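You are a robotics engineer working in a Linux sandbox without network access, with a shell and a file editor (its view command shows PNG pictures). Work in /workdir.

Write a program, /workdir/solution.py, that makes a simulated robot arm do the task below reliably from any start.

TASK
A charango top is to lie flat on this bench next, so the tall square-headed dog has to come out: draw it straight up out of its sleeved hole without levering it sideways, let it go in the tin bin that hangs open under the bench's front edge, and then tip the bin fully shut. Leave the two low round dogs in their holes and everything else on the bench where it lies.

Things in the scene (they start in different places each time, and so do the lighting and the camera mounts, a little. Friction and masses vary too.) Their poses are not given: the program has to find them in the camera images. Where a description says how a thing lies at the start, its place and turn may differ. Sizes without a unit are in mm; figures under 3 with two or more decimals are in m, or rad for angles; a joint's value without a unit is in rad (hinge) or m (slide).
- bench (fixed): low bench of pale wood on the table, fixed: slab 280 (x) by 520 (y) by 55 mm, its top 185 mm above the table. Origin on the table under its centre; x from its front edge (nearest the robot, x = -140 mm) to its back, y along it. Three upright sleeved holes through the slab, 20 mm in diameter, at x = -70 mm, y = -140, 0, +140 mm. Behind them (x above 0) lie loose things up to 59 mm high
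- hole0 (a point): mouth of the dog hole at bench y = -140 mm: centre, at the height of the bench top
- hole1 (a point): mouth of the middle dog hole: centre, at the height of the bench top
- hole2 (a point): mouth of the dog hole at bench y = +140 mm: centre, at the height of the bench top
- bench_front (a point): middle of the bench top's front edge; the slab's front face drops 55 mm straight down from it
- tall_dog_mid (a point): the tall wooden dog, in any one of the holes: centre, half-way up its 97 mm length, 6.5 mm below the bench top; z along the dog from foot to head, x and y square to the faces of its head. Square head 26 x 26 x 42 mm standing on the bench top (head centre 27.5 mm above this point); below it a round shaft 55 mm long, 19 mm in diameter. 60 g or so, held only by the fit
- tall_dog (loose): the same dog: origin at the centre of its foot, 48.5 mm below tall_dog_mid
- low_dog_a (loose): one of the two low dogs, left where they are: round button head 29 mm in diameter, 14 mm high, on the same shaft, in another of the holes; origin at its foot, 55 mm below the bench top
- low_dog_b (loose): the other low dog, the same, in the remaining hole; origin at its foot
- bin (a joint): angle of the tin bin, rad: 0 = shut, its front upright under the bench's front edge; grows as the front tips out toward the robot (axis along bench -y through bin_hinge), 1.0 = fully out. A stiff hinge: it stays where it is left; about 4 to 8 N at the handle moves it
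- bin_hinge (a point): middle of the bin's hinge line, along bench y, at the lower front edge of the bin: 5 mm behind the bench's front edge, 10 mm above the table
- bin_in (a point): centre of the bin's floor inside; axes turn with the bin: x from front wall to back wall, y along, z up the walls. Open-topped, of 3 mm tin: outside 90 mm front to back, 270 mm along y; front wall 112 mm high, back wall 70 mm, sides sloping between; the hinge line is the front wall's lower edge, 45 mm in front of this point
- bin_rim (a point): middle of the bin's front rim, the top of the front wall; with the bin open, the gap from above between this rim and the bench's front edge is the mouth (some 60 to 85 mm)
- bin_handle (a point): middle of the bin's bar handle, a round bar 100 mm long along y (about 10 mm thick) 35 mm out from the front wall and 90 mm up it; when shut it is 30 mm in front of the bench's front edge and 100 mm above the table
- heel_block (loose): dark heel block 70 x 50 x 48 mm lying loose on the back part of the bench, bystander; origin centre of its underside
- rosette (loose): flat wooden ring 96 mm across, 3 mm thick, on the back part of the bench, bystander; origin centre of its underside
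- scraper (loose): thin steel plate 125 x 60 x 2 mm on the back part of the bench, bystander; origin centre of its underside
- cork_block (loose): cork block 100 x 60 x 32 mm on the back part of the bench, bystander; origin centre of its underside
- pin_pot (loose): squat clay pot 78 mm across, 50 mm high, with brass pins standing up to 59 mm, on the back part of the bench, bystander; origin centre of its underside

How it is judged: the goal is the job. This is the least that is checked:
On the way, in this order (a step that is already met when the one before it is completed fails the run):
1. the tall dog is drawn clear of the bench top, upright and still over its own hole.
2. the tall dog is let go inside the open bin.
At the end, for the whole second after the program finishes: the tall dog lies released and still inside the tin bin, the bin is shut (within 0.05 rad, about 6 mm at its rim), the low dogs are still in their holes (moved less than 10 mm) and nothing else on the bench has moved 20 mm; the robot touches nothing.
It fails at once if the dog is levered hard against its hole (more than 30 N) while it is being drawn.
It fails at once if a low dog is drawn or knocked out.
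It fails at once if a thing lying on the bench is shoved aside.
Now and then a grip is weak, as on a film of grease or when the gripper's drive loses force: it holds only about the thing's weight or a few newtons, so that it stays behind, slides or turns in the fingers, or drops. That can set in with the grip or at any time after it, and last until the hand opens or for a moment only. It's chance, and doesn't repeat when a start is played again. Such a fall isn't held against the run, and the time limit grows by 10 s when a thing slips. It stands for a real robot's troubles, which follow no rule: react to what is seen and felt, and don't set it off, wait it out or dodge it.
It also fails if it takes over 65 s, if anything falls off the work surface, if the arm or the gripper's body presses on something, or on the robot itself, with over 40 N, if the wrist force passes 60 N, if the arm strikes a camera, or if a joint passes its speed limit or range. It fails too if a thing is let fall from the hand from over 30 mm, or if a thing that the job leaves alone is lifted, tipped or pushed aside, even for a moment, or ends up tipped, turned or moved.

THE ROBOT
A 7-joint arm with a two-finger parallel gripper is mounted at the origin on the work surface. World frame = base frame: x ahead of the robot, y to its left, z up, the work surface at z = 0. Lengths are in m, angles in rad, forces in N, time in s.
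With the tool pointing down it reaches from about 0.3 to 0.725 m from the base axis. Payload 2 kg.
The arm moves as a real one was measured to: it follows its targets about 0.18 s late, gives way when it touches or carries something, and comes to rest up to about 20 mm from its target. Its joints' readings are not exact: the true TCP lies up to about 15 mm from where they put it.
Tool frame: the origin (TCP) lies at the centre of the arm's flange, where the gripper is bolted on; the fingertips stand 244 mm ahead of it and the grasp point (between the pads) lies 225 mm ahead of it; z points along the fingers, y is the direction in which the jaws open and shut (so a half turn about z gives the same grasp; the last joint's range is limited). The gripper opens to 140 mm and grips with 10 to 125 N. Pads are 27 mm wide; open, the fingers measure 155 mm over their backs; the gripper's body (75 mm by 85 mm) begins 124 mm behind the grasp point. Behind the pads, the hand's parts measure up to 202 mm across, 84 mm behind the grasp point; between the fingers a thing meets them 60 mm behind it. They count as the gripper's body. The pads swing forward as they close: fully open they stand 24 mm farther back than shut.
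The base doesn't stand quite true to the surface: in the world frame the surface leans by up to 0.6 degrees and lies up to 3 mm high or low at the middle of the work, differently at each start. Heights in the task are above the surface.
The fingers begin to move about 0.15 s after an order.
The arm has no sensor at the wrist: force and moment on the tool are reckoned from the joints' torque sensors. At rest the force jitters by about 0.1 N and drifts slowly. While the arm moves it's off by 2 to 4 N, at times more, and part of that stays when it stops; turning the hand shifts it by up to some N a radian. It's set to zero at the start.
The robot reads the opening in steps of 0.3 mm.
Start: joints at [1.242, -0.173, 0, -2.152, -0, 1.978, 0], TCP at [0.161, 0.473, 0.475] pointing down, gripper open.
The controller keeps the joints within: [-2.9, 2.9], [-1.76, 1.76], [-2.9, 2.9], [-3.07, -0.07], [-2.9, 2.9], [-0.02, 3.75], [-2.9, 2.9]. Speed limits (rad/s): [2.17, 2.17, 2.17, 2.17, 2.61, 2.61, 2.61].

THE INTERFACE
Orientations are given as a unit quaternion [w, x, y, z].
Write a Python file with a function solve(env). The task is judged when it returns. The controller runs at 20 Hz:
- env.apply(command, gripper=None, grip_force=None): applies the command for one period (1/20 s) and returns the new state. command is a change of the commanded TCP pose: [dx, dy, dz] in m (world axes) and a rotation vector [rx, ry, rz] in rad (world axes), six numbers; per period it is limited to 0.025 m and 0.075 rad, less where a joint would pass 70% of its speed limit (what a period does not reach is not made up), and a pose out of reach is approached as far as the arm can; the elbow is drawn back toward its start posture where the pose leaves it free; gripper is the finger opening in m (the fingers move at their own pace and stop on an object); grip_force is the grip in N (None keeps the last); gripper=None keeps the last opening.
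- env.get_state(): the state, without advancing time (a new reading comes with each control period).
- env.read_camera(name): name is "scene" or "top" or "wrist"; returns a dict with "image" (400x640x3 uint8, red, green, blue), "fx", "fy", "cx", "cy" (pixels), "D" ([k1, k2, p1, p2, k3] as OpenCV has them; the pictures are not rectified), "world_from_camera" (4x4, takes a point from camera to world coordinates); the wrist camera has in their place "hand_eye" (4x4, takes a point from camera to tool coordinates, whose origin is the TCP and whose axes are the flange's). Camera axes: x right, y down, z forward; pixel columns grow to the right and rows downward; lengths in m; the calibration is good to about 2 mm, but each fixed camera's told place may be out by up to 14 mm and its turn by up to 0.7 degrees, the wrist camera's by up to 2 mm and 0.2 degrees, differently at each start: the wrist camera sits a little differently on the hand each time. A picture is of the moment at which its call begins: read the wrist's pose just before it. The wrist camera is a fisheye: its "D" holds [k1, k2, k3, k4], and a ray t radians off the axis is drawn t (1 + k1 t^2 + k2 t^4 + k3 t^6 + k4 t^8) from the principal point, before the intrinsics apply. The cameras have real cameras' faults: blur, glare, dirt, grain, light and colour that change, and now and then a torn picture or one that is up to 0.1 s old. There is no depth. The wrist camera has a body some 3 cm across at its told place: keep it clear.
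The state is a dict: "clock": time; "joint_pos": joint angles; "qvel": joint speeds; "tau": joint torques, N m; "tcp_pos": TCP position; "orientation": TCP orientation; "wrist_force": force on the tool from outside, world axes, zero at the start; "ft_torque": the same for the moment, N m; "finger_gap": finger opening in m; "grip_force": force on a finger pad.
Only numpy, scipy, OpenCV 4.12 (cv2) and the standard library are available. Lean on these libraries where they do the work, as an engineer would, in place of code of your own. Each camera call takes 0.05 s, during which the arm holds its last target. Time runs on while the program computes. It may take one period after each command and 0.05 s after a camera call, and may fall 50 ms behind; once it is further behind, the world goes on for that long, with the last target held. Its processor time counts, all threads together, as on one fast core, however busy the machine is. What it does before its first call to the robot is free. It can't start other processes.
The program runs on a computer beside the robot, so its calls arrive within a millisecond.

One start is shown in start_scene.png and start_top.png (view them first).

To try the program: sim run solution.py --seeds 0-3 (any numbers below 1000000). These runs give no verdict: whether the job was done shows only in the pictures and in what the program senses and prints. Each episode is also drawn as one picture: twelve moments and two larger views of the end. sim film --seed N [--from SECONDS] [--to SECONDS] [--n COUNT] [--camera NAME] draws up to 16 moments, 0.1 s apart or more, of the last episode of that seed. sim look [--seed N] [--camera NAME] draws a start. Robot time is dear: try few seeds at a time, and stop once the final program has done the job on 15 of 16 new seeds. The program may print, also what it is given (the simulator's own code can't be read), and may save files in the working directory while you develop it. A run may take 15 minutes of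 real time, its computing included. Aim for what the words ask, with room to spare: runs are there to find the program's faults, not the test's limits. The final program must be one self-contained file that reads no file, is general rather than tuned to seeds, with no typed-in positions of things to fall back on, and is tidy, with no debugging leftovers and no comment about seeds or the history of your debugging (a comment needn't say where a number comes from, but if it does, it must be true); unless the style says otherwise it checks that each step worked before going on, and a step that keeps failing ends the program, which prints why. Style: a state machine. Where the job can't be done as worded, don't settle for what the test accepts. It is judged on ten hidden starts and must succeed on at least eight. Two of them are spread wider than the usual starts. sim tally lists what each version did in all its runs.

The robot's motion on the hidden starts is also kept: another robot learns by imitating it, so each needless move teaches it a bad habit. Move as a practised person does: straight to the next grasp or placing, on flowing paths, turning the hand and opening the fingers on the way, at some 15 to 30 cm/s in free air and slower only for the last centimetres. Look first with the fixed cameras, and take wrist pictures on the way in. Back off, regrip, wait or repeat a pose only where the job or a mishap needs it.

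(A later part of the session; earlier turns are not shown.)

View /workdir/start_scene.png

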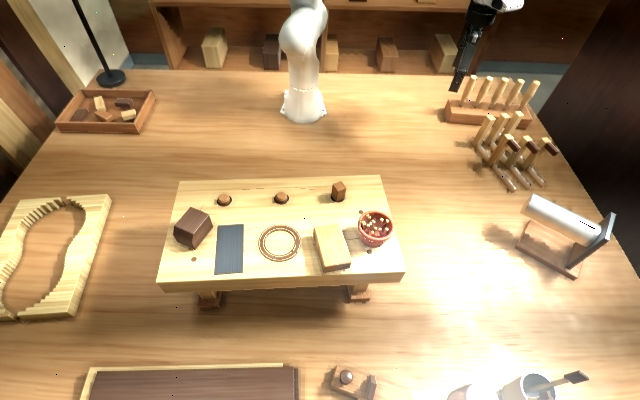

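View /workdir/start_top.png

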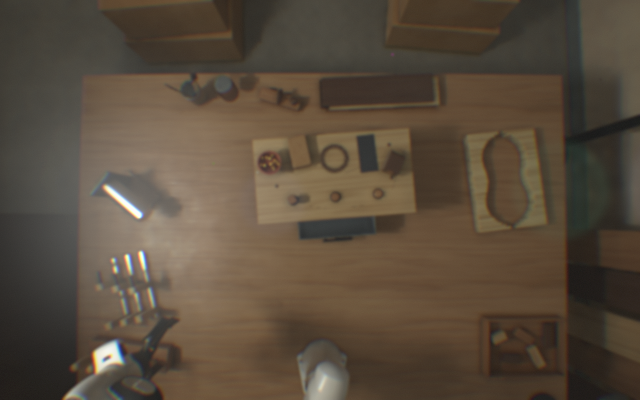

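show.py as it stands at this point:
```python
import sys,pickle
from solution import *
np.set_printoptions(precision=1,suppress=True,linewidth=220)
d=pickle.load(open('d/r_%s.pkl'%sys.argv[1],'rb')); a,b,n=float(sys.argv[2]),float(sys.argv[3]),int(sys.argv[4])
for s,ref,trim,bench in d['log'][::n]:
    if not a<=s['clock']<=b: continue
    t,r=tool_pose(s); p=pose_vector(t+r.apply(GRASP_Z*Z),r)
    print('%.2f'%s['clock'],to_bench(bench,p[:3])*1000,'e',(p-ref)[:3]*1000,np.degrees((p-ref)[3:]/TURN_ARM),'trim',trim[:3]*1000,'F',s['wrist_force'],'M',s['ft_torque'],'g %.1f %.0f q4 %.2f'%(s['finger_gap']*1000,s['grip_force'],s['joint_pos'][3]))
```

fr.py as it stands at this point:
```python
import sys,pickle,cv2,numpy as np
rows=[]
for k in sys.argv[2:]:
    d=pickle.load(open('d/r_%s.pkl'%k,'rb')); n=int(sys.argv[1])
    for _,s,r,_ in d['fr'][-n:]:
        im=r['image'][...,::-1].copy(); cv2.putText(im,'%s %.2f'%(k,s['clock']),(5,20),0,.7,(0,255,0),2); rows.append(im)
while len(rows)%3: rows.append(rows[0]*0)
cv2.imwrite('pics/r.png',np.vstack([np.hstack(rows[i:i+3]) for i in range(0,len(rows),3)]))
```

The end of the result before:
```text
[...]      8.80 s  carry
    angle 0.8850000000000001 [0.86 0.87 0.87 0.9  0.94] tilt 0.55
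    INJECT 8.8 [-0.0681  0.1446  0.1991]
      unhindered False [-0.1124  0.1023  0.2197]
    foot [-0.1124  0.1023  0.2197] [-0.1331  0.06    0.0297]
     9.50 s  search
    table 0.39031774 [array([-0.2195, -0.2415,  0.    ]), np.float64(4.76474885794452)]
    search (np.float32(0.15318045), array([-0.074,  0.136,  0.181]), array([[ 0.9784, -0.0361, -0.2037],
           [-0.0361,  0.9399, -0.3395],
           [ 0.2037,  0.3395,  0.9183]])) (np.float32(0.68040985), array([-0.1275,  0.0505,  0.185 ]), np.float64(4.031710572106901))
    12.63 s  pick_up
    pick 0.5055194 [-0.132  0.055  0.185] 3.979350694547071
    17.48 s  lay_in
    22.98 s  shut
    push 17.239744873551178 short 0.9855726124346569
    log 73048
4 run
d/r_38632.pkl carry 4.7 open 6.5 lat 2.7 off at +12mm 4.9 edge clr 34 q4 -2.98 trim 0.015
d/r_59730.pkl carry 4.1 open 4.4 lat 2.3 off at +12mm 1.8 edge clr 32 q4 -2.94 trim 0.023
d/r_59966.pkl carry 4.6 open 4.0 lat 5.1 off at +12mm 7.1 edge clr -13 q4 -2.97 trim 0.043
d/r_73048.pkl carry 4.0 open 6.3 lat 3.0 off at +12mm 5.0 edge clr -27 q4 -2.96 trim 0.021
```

```bash
cd /workdir; python3 show.py 73048 4.9 7.9 1 | cut -c1-170; python3 show.py 38632 13.5 14.2 1 | cut -c1-170; python3 show.py 59966 14.2 15.7 2 | cut -c1-170; python3 fr.py 7 59966
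```

View /workdir/pics/r.png

```text
4.90 [-68.7 141.  211.2] e [ 1.5  0.8 -0.9] [ 0.1  0.4 -0.8] trim [-1.1  3.3  3.6] F [-0.3  2.   0.7] M [-0.   0.1  0.1] g 70.0 0 q4 -1.62
4.95 [-68.8 141.1 211.4] e [ 1.4  0.9 -0.8] [ 0.2  0.4 -0.8] trim [-1.1  3.3  3.6] F [-0.2  1.5 -0.1] M [-0.   0.1  0.1] g 60.0 0 q4 -1.62
5.00 [-69.  141.5 211.8] e [ 1.2  1.3 -0.4] [ 0.3  0.4 -0.7] trim [-1.1  3.3  3.6] F [-0.8  0.8  0.5] M [-0.   0.1  0. ] g 47.7 0 q4 -1.62
5.05 [-69.1 141.9 212.1] e [ 1.2  1.8 -0. ] [ 0.4  0.4 -0.7] trim [-1.1  3.3  3.6] F [-0.4  1.1  0.7] M [0.  0.1 0.1] g 35.2 0 q4 -1.63
5.10 [-69.1 142.1 212.7] e [1.2 2.  0.5] [ 0.5  0.4 -0.7] trim [-1.1  3.3  3.6] F [-3.3 -0.4  3.9] M [-0.7  1.1  0.1] g 24.0 60 q4 -1.63
5.20 [-69.7 142.  213.6] e [ 0.9  2.1 -0.6] [ 0.6  0.4 -0.6] trim [-1.1  3.3  3.6] F [-0.8 -0.2  0.4] M [-0.3  0.1  0. ] g 24.0 60 q4 -1.63
5.25 [-69.8 141.9 213.5] e [ 1.   2.3 -4.7] [ 0.7  0.4 -0.7] trim [-1.1  3.3  3.6] F [-0.4  0.1  0.2] M [-0.3  0.   0. ] g 24.0 60 q4 -1.63
5.30 [-69.9 141.2 213.4] e [ 1.2  2.1 -8.8] [ 0.6  0.4 -0.6] trim [-1.1  3.3  3.6] F [-2.   0.6 -0.3] M [-0.3  0.4  0.1] g 24.0 61 q4 -1.63
5.35 [-69.9 140.9 213.6] e [  1.4   2.  -12.6] [ 0.6  0.4 -0.6] trim [-1.1  3.3  3.6] F [-2.9  0.2 -0.6] M [-0.3  0.4  0. ] g 24.8 42 q4 -1.63
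5.40 [-69.7 140.6 214.4] e [  1.9   2.  -15.8] [ 0.7  0.4 -0.6] trim [-1.1  3.3  3.6] F [-1.6  0.8 -0.5] M [-0.4  0.4  0.1] g 25.7 8 q4 -1.63
5.50 [-68.9 140.5 218.6] e [ 0.7 -0.2  4.2] [ 0.2 -0.3  0.1] trim [-1.1  3.3  3.6] F [-1.   0.8  0.1] M [-0.2  0.2  0.1] g 26.2 2 q4 -1.63
5.55 [-68.5 140.9 221.4] e [1.2 0.1 7. ] [ 0.3 -0.5  0.1] trim [-1.1  3.3  3.6] F [-1.5  1.2  1.9] M [-0.2  0.2  0.1] g 26.5 2 q4 -1.63
5.60 [-68.3 141.2 222.9] e [1.4 0.4 8.6] [ 0.4 -0.6  0.1] trim [-1.1  3.3  3.6] F [-1.  -0.1  1.9] M [-0.2  0.2  0. ] g 26.5 2 q4 -1.63
5.65 [-68.5 141.3 222.8] e [1.3 0.5 8.4] [ 0.5 -0.6  0.1] trim [-1.1  3.3  3.6] F [0.6 1.4 1.6] M [ 0.  -0.   0.1] g 36.5 0 q4 -1.63
5.70 [-69.3 141.4 221.7] e [0.5 0.8 7.3] [ 0.5 -0.4  0.1] trim [-1.1  3.3  3.6] F [-0.   0.4 -0. ] M [0.  0.1 0. ] g 49.1 0 q4 -1.63
5.75 [-70.2 141.5 220.5] e [-0.4  1.   6.1] [ 0.6 -0.3  0.1] trim [-1.1  3.3  3.6] F [0.2 0.6 1.1] M [-0.   0.1  0. ] g 61.4 0 q4 -1.63
5.80 [-71.  141.7 219.5] e [-1.   1.6  6.2] [ 0.9  0.  -0.2] trim [-1.   3.2  2.9] F [-0.6  0.4  0.6] M [-0.   0.1  0. ] g 69.5 0 q4 -1.64
5.85 [-71.6 141.9 218.8] e [-1.5  2.   6. ] [ 1.1  0.2 -0.3] trim [-0.9  3.1  2.4] F [-0.4 -0.5  0.6] M [-0.   0.1 -0. ] g 70.0 0 q4 -1.64
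5.90 [-72.1 142.3 217.9] e [-1.9  2.5  5.5] [ 1.2  0.4 -0.4] trim [-0.7  2.9  2. ] F [-0.4 -0.4  1.8] M [-0.   0.1 -0. ] g 70.0 0 q4 -1.64
5.95 [-72.5 142.7 216.7] e [-2.1  3.1  4.5] [ 1.2  0.5 -0.4] trim [-0.5  2.7  1.6] F [ 0.5 -0.   1.5] M [-0.  0.  0.] g 70.0 0 q4 -1.64
6.00 [-72.9 143.  215.2] e [-2.4  3.4  3.1] [ 1.1  0.6 -0.3] trim [-0.3  2.5  1.3] F [-0.5  1.9  1.7] M [-0.   0.   0.1] g 70.0 0 q4 -1.64
6.05 [-73.  143.1 213.6] e [-2.6  3.5  1.5] [ 0.9  0.7 -0.1] trim [-0.   2.2  1.1] F [-1.3  1.2  0.6] M [-0.   0.1  0. ] g 70.0 0 q4 -1.64
6.10 [-72.9 143.1 212.2] e [-2.4  3.5  0.1] [0.7 0.7 0. ] trim [0.2 1.8 1. ] F [-2.3  0.4  0.6] M [ 0.  0. -0.] g 70.0 0 q4 -1.64
6.15 [-72.4 143.  211.1] e [-2.   3.3 -1. ] [0.6 0.6 0.2] trim [0.2 1.8 1. ] F [-1.9  1.8  1.3] M [-0.  -0.   0.1] g 70.0 0 q4 -1.64
6.20 [-71.9 142.8 210.5] e [-1.4  3.  -1.6] [0.4 0.5 0.3] trim [0.2 1.8 1. ] F [-1.3  2.   1. ] M [-0.   0.   0.1] g 70.0 0 q4 -1.64
6.25 [-71.5 142.6 210.3] e [-1.1  2.7 -1.7] [0.4 0.4 0.3] trim [0.2 1.8 1. ] F [-1.1  1.5  0.7] M [0.  0.  0.1] g 70.0 0 q4 -1.64
6.30 [-71.2 142.4 210.3] e [-0.8  2.5 -1.7] [0.3 0.4 0.3] trim [0.2 1.8 1. ] F [-1.7  1.3  1.6] M [ 0. -0.  0.] g 60.0 0 q4 -1.64
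6.35 [-71.  142.2 210.3] e [-0.7  2.3 -1.8] [0.3 0.4 0.4] trim [0.2 1.8 1. ] F [-1.3  1.   1. ] M [0. 0. 0.] g 47.7 0 q4 -1.64
6.40 [-70.9 141.9 210.2] e [-0.6  2.  -1.8] [0.3 0.4 0.4] trim [0.2 1.8 1. ] F [-0.9  0.9  1.3] M [0. 0. 0.] g 35.2 0 q4 -1.64
6.45 [-70.7 141.8 210.4] e [-0.5  1.9 -1.7] [0.3 0.3 0.4] trim [0.2 1.8 1. ] F [-2.3  1.3  4.1] M [-0.   0.5  0. ] g 24.3 60 q4 -1.64
6.55 [-70.7 141.7 210.5] e [-0.4  1.7 -3.5] [0.3 0.3 0.4] trim [0.2 1.8 1. ] F [-1.9  1.7  2.4] M [0.  0.4 0.1] g 24.3 59 q4 -1.64
6.60 [-70.7 141.7 210.5] e [-0.4  1.7 -7.6] [0.3 0.3 0.4] trim [0.2 1.8 1. ] F [-1.9  1.7  2.9] M [0.  0.4 0.1] g 24.3 59 q4 -1.64
6.65 [-70.7 141.6 210.5] e [ -0.4   1.6 -11.6] [0.3 0.3 0.4] trim [0.2 1.8 1. ] F [-2.3  2.1  2.2] M [0.  0.2 0.1] g 24.3 59 q4 -1.64
6.70 [-70.6 141.5 210.6] e [ -0.3   1.5 -15.5] [0.3 0.3 0.4] trim [0.2 1.8 1. ] F [-2.3  1.5 -0.4] M [-0.1  0.4  0.1] g 24.8 42 q4 -1.64
6.75 [-70.4 141.3 210.8] e [ -0.1   1.2 -19.2] [0.3 0.3 0.4] trim [0.2 1.8 1. ] F [-2.3  1.6 -0.7] M [-0.1  0.2  0.1] g 25.7 8 q4 -1.64
6.85 [-68.4 140.6 213.6] e [ 1.8 -1.   2.8] [-0.1 -0.3  0. ] trim [0.2 1.8 1. ] F [-2.4  1.  -0.5] M [-0.3  0.3  0.1] g 25.9 3 q4 -1.63
6.90 [-67.5 140.3 215.6] e [ 2.8 -1.4  4.8] [-0.  -0.5  0. ] trim [0.2 1.8 1. ] F [-0.1  0.7  1.1] M [-0.3  0.2  0.1] g 25.9 2 q4 -1.63
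6.95 [-67.3 140.2 216.1] e [ 2.9 -1.6  5.3] [ 0.  -0.5  0. ] trim [0.2 1.8 1. ] F [-0.6  1.7  1.4] M [-0.2  0.3  0.1] g 26.2 2 q4 -1.63
7.00 [-67.6 140.3 215.4] e [ 2.7 -1.4  4.6] [ 0.  -0.5  0. ] trim [0.2 1.8 1. ] F [-1.5  1.9  1.4] M [0.  0.1 0.1] g 36.0 0 q4 -1.63
7.05 [-68.1 140.7 214.2] e [ 2.2 -1.   3.4] [ 0.1 -0.3  0. ] trim [0.2 1.8 1. ] F [-0.9  2.3  1.5] M [-0.   0.   0.1] g 48.5 0 q4 -1.63
7.10 [-68.6 141.1 213. ] e [ 1.8 -0.5  2.2] [ 0.1 -0.2  0.1] trim [0.2 1.8 1. ] F [-1.3  0.9  0.7] M [0.  0.1 0. ] g 60.8 0 q4 -1.63
7.15 [-68.9 141.5 212. ] e [1.4 0.6 0.7] [0.2 0.  0.3] trim [0.1 1.9 0.8] F [-1.1  0.9  1.1] M [0. 0. 0.] g 69.5 0 q4 -1.63
7.20 [-69.2 141.9 211.3] e [ 1.2  1.  -0.1] [0.2 0.1 0.3] trim [0.1 1.9 0.8] F [-2.   1.5  0.8] M [0. 0. 0.] g 70.0 0 q4 -1.63
7.25 [-69.5 142.2 210.8] e [ 0.9  1.4 -0.6] [0.2 0.2 0.3] trim [0.1 1.9 0.8] F [-0.4  1.4  0.6] M [0.  0.1 0.1] g 70.0 0 q4 -1.63
7.30 [-69.8 142.5 210.4] e [ 0.7  1.7 -0.9] [0.2 0.2 0.4] trim [0.1 1.9 0.8] F [-0.9  1.3  1.3] M [0.  0.  0.1] g 70.0 0 q4 -1.63
7.35 [-69.9 142.7 210.3] e [ 0.6  1.9 -1.1] [0.3 0.2 0.4] trim [0.1 1.9 0.8] F [-0.1  1.2  0.7] M [0.  0.1 0.1] g 60.0 0 q4 -1.63
7.40 [-70.  142.8 210.2] e [ 0.5  2.  -1.1] [0.3 0.3 0.4] trim [0.1 1.9 0.8] F [-0.3  1.1  1.3] M [0. 0. 0.] g 47.7 0 q4 -1.63
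7.45 [-70.  142.9 210.2] e [ 0.5  2.1 -1.1] [0.3 0.3 0.4] trim [0.1 1.9 0.8] F [-0.6  0.8  1.3] M [0. 0. 0.] g 35.2 0 q4 -1.63
7.50 [-69.9 142.7 210.4] e [ 0.6  1.9 -1. ] [0.3 0.3 0.4] trim [0.1 1.9 0.8] F [-3.4  0.1  4.3] M [-0.5  1.4  0.1] g 24.3 60 q4 -1.63
7.60 [-70.2 142.3 210.5] e [ 0.3  1.6 -2.9] [0.4 0.3 0.3] trim [0.1 1.9 0.8] F [-0.2 -0.5  1.8] M [-0.1  0.1  0. ] g 24.3 60 q4 -1.63
7.65 [-70.2 142.4 210.4] e [ 0.4  1.8 -6.9] [0.4 0.3 0.3] trim [0.1 1.9 0.8] F [-0.4 -0.3  1.7] M [-0.1  0.1  0. ] g 24.3 60 q4 -1.63
7.70 [-70.2 142.4 210.5] e [  0.4   2.1 -10.9] [0.4 0.3 0.3] trim [0.1 1.9 0.8] F [-0.3  0.2  1.2] M [-0.1  0.1  0. ] g 24.3 60 q4 -1.63
7.75 [-70.2 142.4 210.5] e [  0.3   2.4 -14.8] [0.4 0.3 0.3] trim [0.1 1.9 0.8] F [-0.5 -0.1 -0. ] M [-0.1  0.1 -0. ] g 24.3 60 q4 -1.63
7.80 [-70.2 142.5 210.7] e [  0.2   2.6 -18.6] [0.5 0.3 0.3] trim [0.1 1.9 0.8] F [-0.4 -0.7 -1.2] M [-0.1  0.3 -0. ] g 24.3 60 q4 -1.63
7.85 [-70.  142.4 211.3] e [  0.3   2.7 -22. ] [0.5 0.2 0.3] trim [0.1 1.9 0.8] F [-0.6  0.6 -2. ] M [-0.2  0.6  0.1] g 24.3 60 q4 -1.63
7.90 [-70.  142.2 212.6] e [  0.2   2.8 -24.8] [0.5 0.2 0.3] trim [0.1 1.9 0.8] F [-1.8  1.2 -0.6] M [-0.1  0.4  0.1] g 24.3 60 q4 -1.63
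13.52 [-71.8   1.3 210.3] e [-1.9  1.1 -2. ] [ 0.2  0.2 -0.1] trim [ 7.5 -1.9  6. ] F [-0.  -1.4 -1.8] M [ 0.1 -0.1  0.1] g 70.0 0 q4 -1.94
13.57 [-71.8   1.3 210.2] e [-1.9  1.1 -2.1] [ 0.2  0.2 -0.1] trim [ 7.5 -1.9  6. ] F [-0.4 -1.4 -1.8] M [ 0.1 -0.1  0.1] g 60.0 0 q4 -1.94
13.62 [-71.7   1.3 210.2] e [-1.8  1.1 -2. ] [ 0.2  0.2 -0. ] trim [ 7.5 -1.9  6. ] F [-0.8 -1.2 -2.2] M [ 0.1 -0.1  0.1] g 47.7 0 q4 -1.94
13.67 [-71.7   1.2 210.2] e [-1.8  1.1 -2. ] [ 0.2  0.2 -0. ] trim [ 7.5 -1.9  6. ] F [-0.6 -1.  -2. ] M [ 0.  -0.1  0.1] g 35.2 0 q4 -1.94
13.72 [-71.4   1.2 210.4] e [-1.5  1.1 -1.8] [ 0.2  0.2 -0. ] trim [ 7.5 -1.9  6. ] F [-3.1 -3.2  2.8] M [-0.1  0.7  0.3] g 24.0 60 q4 -1.94
13.82 [-71.1   1.1 210.8] e [-1.2  1.  -3.4] [ 0.2  0.1 -0. ] trim [ 7.5 -1.9  6. ] F [-1.2 -2.3 -2.5] M [ 0.1 -0.1  0.2] g 24.0 59 q4 -1.94
13.87 [-71.2   1.1 210.7] e [-1.1  1.1 -7.5] [ 0.2  0.1 -0. ] trim [ 7.5 -1.9  6. ] F [-0.8 -2.2 -2.5] M [ 0.1 -0.1  0.2] g 24.0 59 q4 -1.94
13.92 [-71.2   1.1 210.7] e [ -1.    1.3 -11.5] [ 0.2  0.1 -0. ] trim [ 7.5 -1.9  6. ] F [-0.9 -2.3 -2.4] M [ 0.1 -0.1  0.2] g 24.0 59 q4 -1.94
13.97 [-71.2   1.1 210.8] e [ -1.    1.3 -15.5] [ 0.2  0.1 -0. ] trim [ 7.5 -1.9  6. ] F [-0.8 -2.4 -2.5] M [ 0.1 -0.1  0.2] g 24.0 59 q4 -1.94
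14.02 [-71.1   1.1 211. ] e [ -0.9   1.4 -19.2] [ 0.2  0.1 -0. ] trim [ 7.5 -1.9  6. ] F [-1.3 -2.  -2.9] M [ 0.1 -0.1  0.2] g 25.7 13 q4 -1.94
14.12 [-69.8   0.8 213.7] e [ 1.4 -0.1  2.6] [-0.1 -0.3  0. ] trim [ 7.5 -1.9  6. ] F [-1.8  0.4 -1.6] M [0.6 0.4 0.1] g 25.7 9 q4 -1.94
14.17 [-69.7   1.  215.2] e [1.4 0.1 4.2] [-0.1 -0.3  0. ] trim [ 7.5 -1.9  6. ] F [-1.3 -0.4 -1.8] M [0.4 0.2 0.1] g 25.7 9 q4 -1.94
14.27 [ -45.3 -199.4  269.2] e [-0.2  0.7 22.3] [-0.1 -0.2  3.6] trim [26.8 -3.4  8.8] F [-0.6  1.  -0.3] M [-0.   0.  -0.1] g 49.9 0 q4 -1.56
14.37 [ -47.8 -201.1  254.1] e [-2.5 -1.3 14.3] [0.1 0.1 2.1] trim [26.8 -3.2  8.4] F [ 0.1  1.8 -1.4] M [-0.1  0.  -0.2] g 49.9 0 q4 -1.60
14.47 [ -49.2 -200.7  242.7] e [-4.1 -1.1  9.8] [0.2 0.3 1.2] trim [27.4 -2.8  8.6] F [ 0.4  2.9 -1.4] M [ 0.   0.1 -0.2] g 49.9 0 q4 -1.62
14.57 [ -48.9 -200.6  235.9] e [-3.7 -0.9 10. ] [0.2 0.2 0.8] trim [28.2 -2.5  9.3] F [-1.   1.4 -1.3] M [ 0.   0.  -0.1] g 49.9 0 q4 -1.64
14.67 [ -47.5 -200.8  232. ] e [-2.4 -0.8 13.1] [0.1 0.  0.7] trim [28.9 -2.3  9.6] F [-0.7  1.8  0.7] M [-0.   0.1 -0.2] g 49.9 0 q4 -1.64
14.77 [ -46.5 -200.9  228. ] e [-1.4 -0.7 15.5] [-0.1 -0.2  0.7] trim [29.3 -2.1  9.4] F [-1.2  1.5 -1.1] M [ 0.  -0.  -0.2] g 49.9 0 q4 -1.65
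14.87 [ -46.3 -200.8  221.9] e [-1.3 -0.7 11.8] [-0.1 -0.2  0.6] trim [29.5 -1.9  8.6] F [-1.4  2.7 -1.6] M [ 0.  -0.1 -0.3] g 49.9 0 q4 -1.67
14.97 [ -46.8 -200.5  214.4] e [-1.8 -0.6  5.1] [ 0.  -0.   0.5] trim [29.8 -1.7  7.9] F [-0.6  2.7 -2. ] M [ 0.  -0.1 -0.2] g 49.9 0 q4 -1.68
15.07 [ -47.2 -200.3  208.5] e [-2.1 -0.5 -0.8] [0.1 0.1 0.4] trim [29.8 -1.7  7.9] F [ 0.1  0.7 -0.8] M [-0.   0.1 -0.1] g 49.9 0 q4 -1.68
15.17 [ -47.1 -200.3  205.9] e [-2.1 -0.5 -3.4] [0.2 0.2 0.3] trim [29.8 -1.7  7.9] F [-0.1  1.9  1.8] M [-0.   0.3 -0.2] g 40.2 0 q4 -1.68
15.27 [ -46.8 -200.3  205.8] e [-1.8 -0.5 -3.5] [0.2 0.2 0.3] trim [29.8 -1.7  7.9] F [-1.5  5.7  3.5] M [ 0.5  0.6 -0.3] g 16.2 41 q4 -1.68
15.37 [ -46.6 -200.3  206.1] e [-1.6 -0.5 -3.3] [0.1 0.2 0.3] trim [29.8 -1.7  7.9] F [-2.   2.5  1.5] M [-0.   0.2 -0.2] g 15.1 60 q4 -1.68
15.47 [ -46.6 -200.3  206.1] e [-1.6 -0.5 -3.3] [0.1 0.2 0.3] trim [29.8 -1.7  7.9] F [-1.6  2.4  1.5] M [ 0.   0.2 -0.2] g 15.1 60 q4 -1.68
15.57 [ -46.7 -200.3  206. ] e [-1.6 -0.5 -3.3] [0.1 0.2 0.3] trim [29.8 -1.7  7.9] F [-1.2  2.7 -0.1] M [ 0.   0.1 -0.3] g 37.4 0 q4 -1.68
15.67 [ -46.7 -200.3  206. ] e [ 0.2 -0.  -2. ] [-0. -0. -0.] trim [29.8 -1.7  7.9] F [-1.7  2.6 -0.6] M [ 0.   0.  -0.2] g 49.9 0 q4 -1.68
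```

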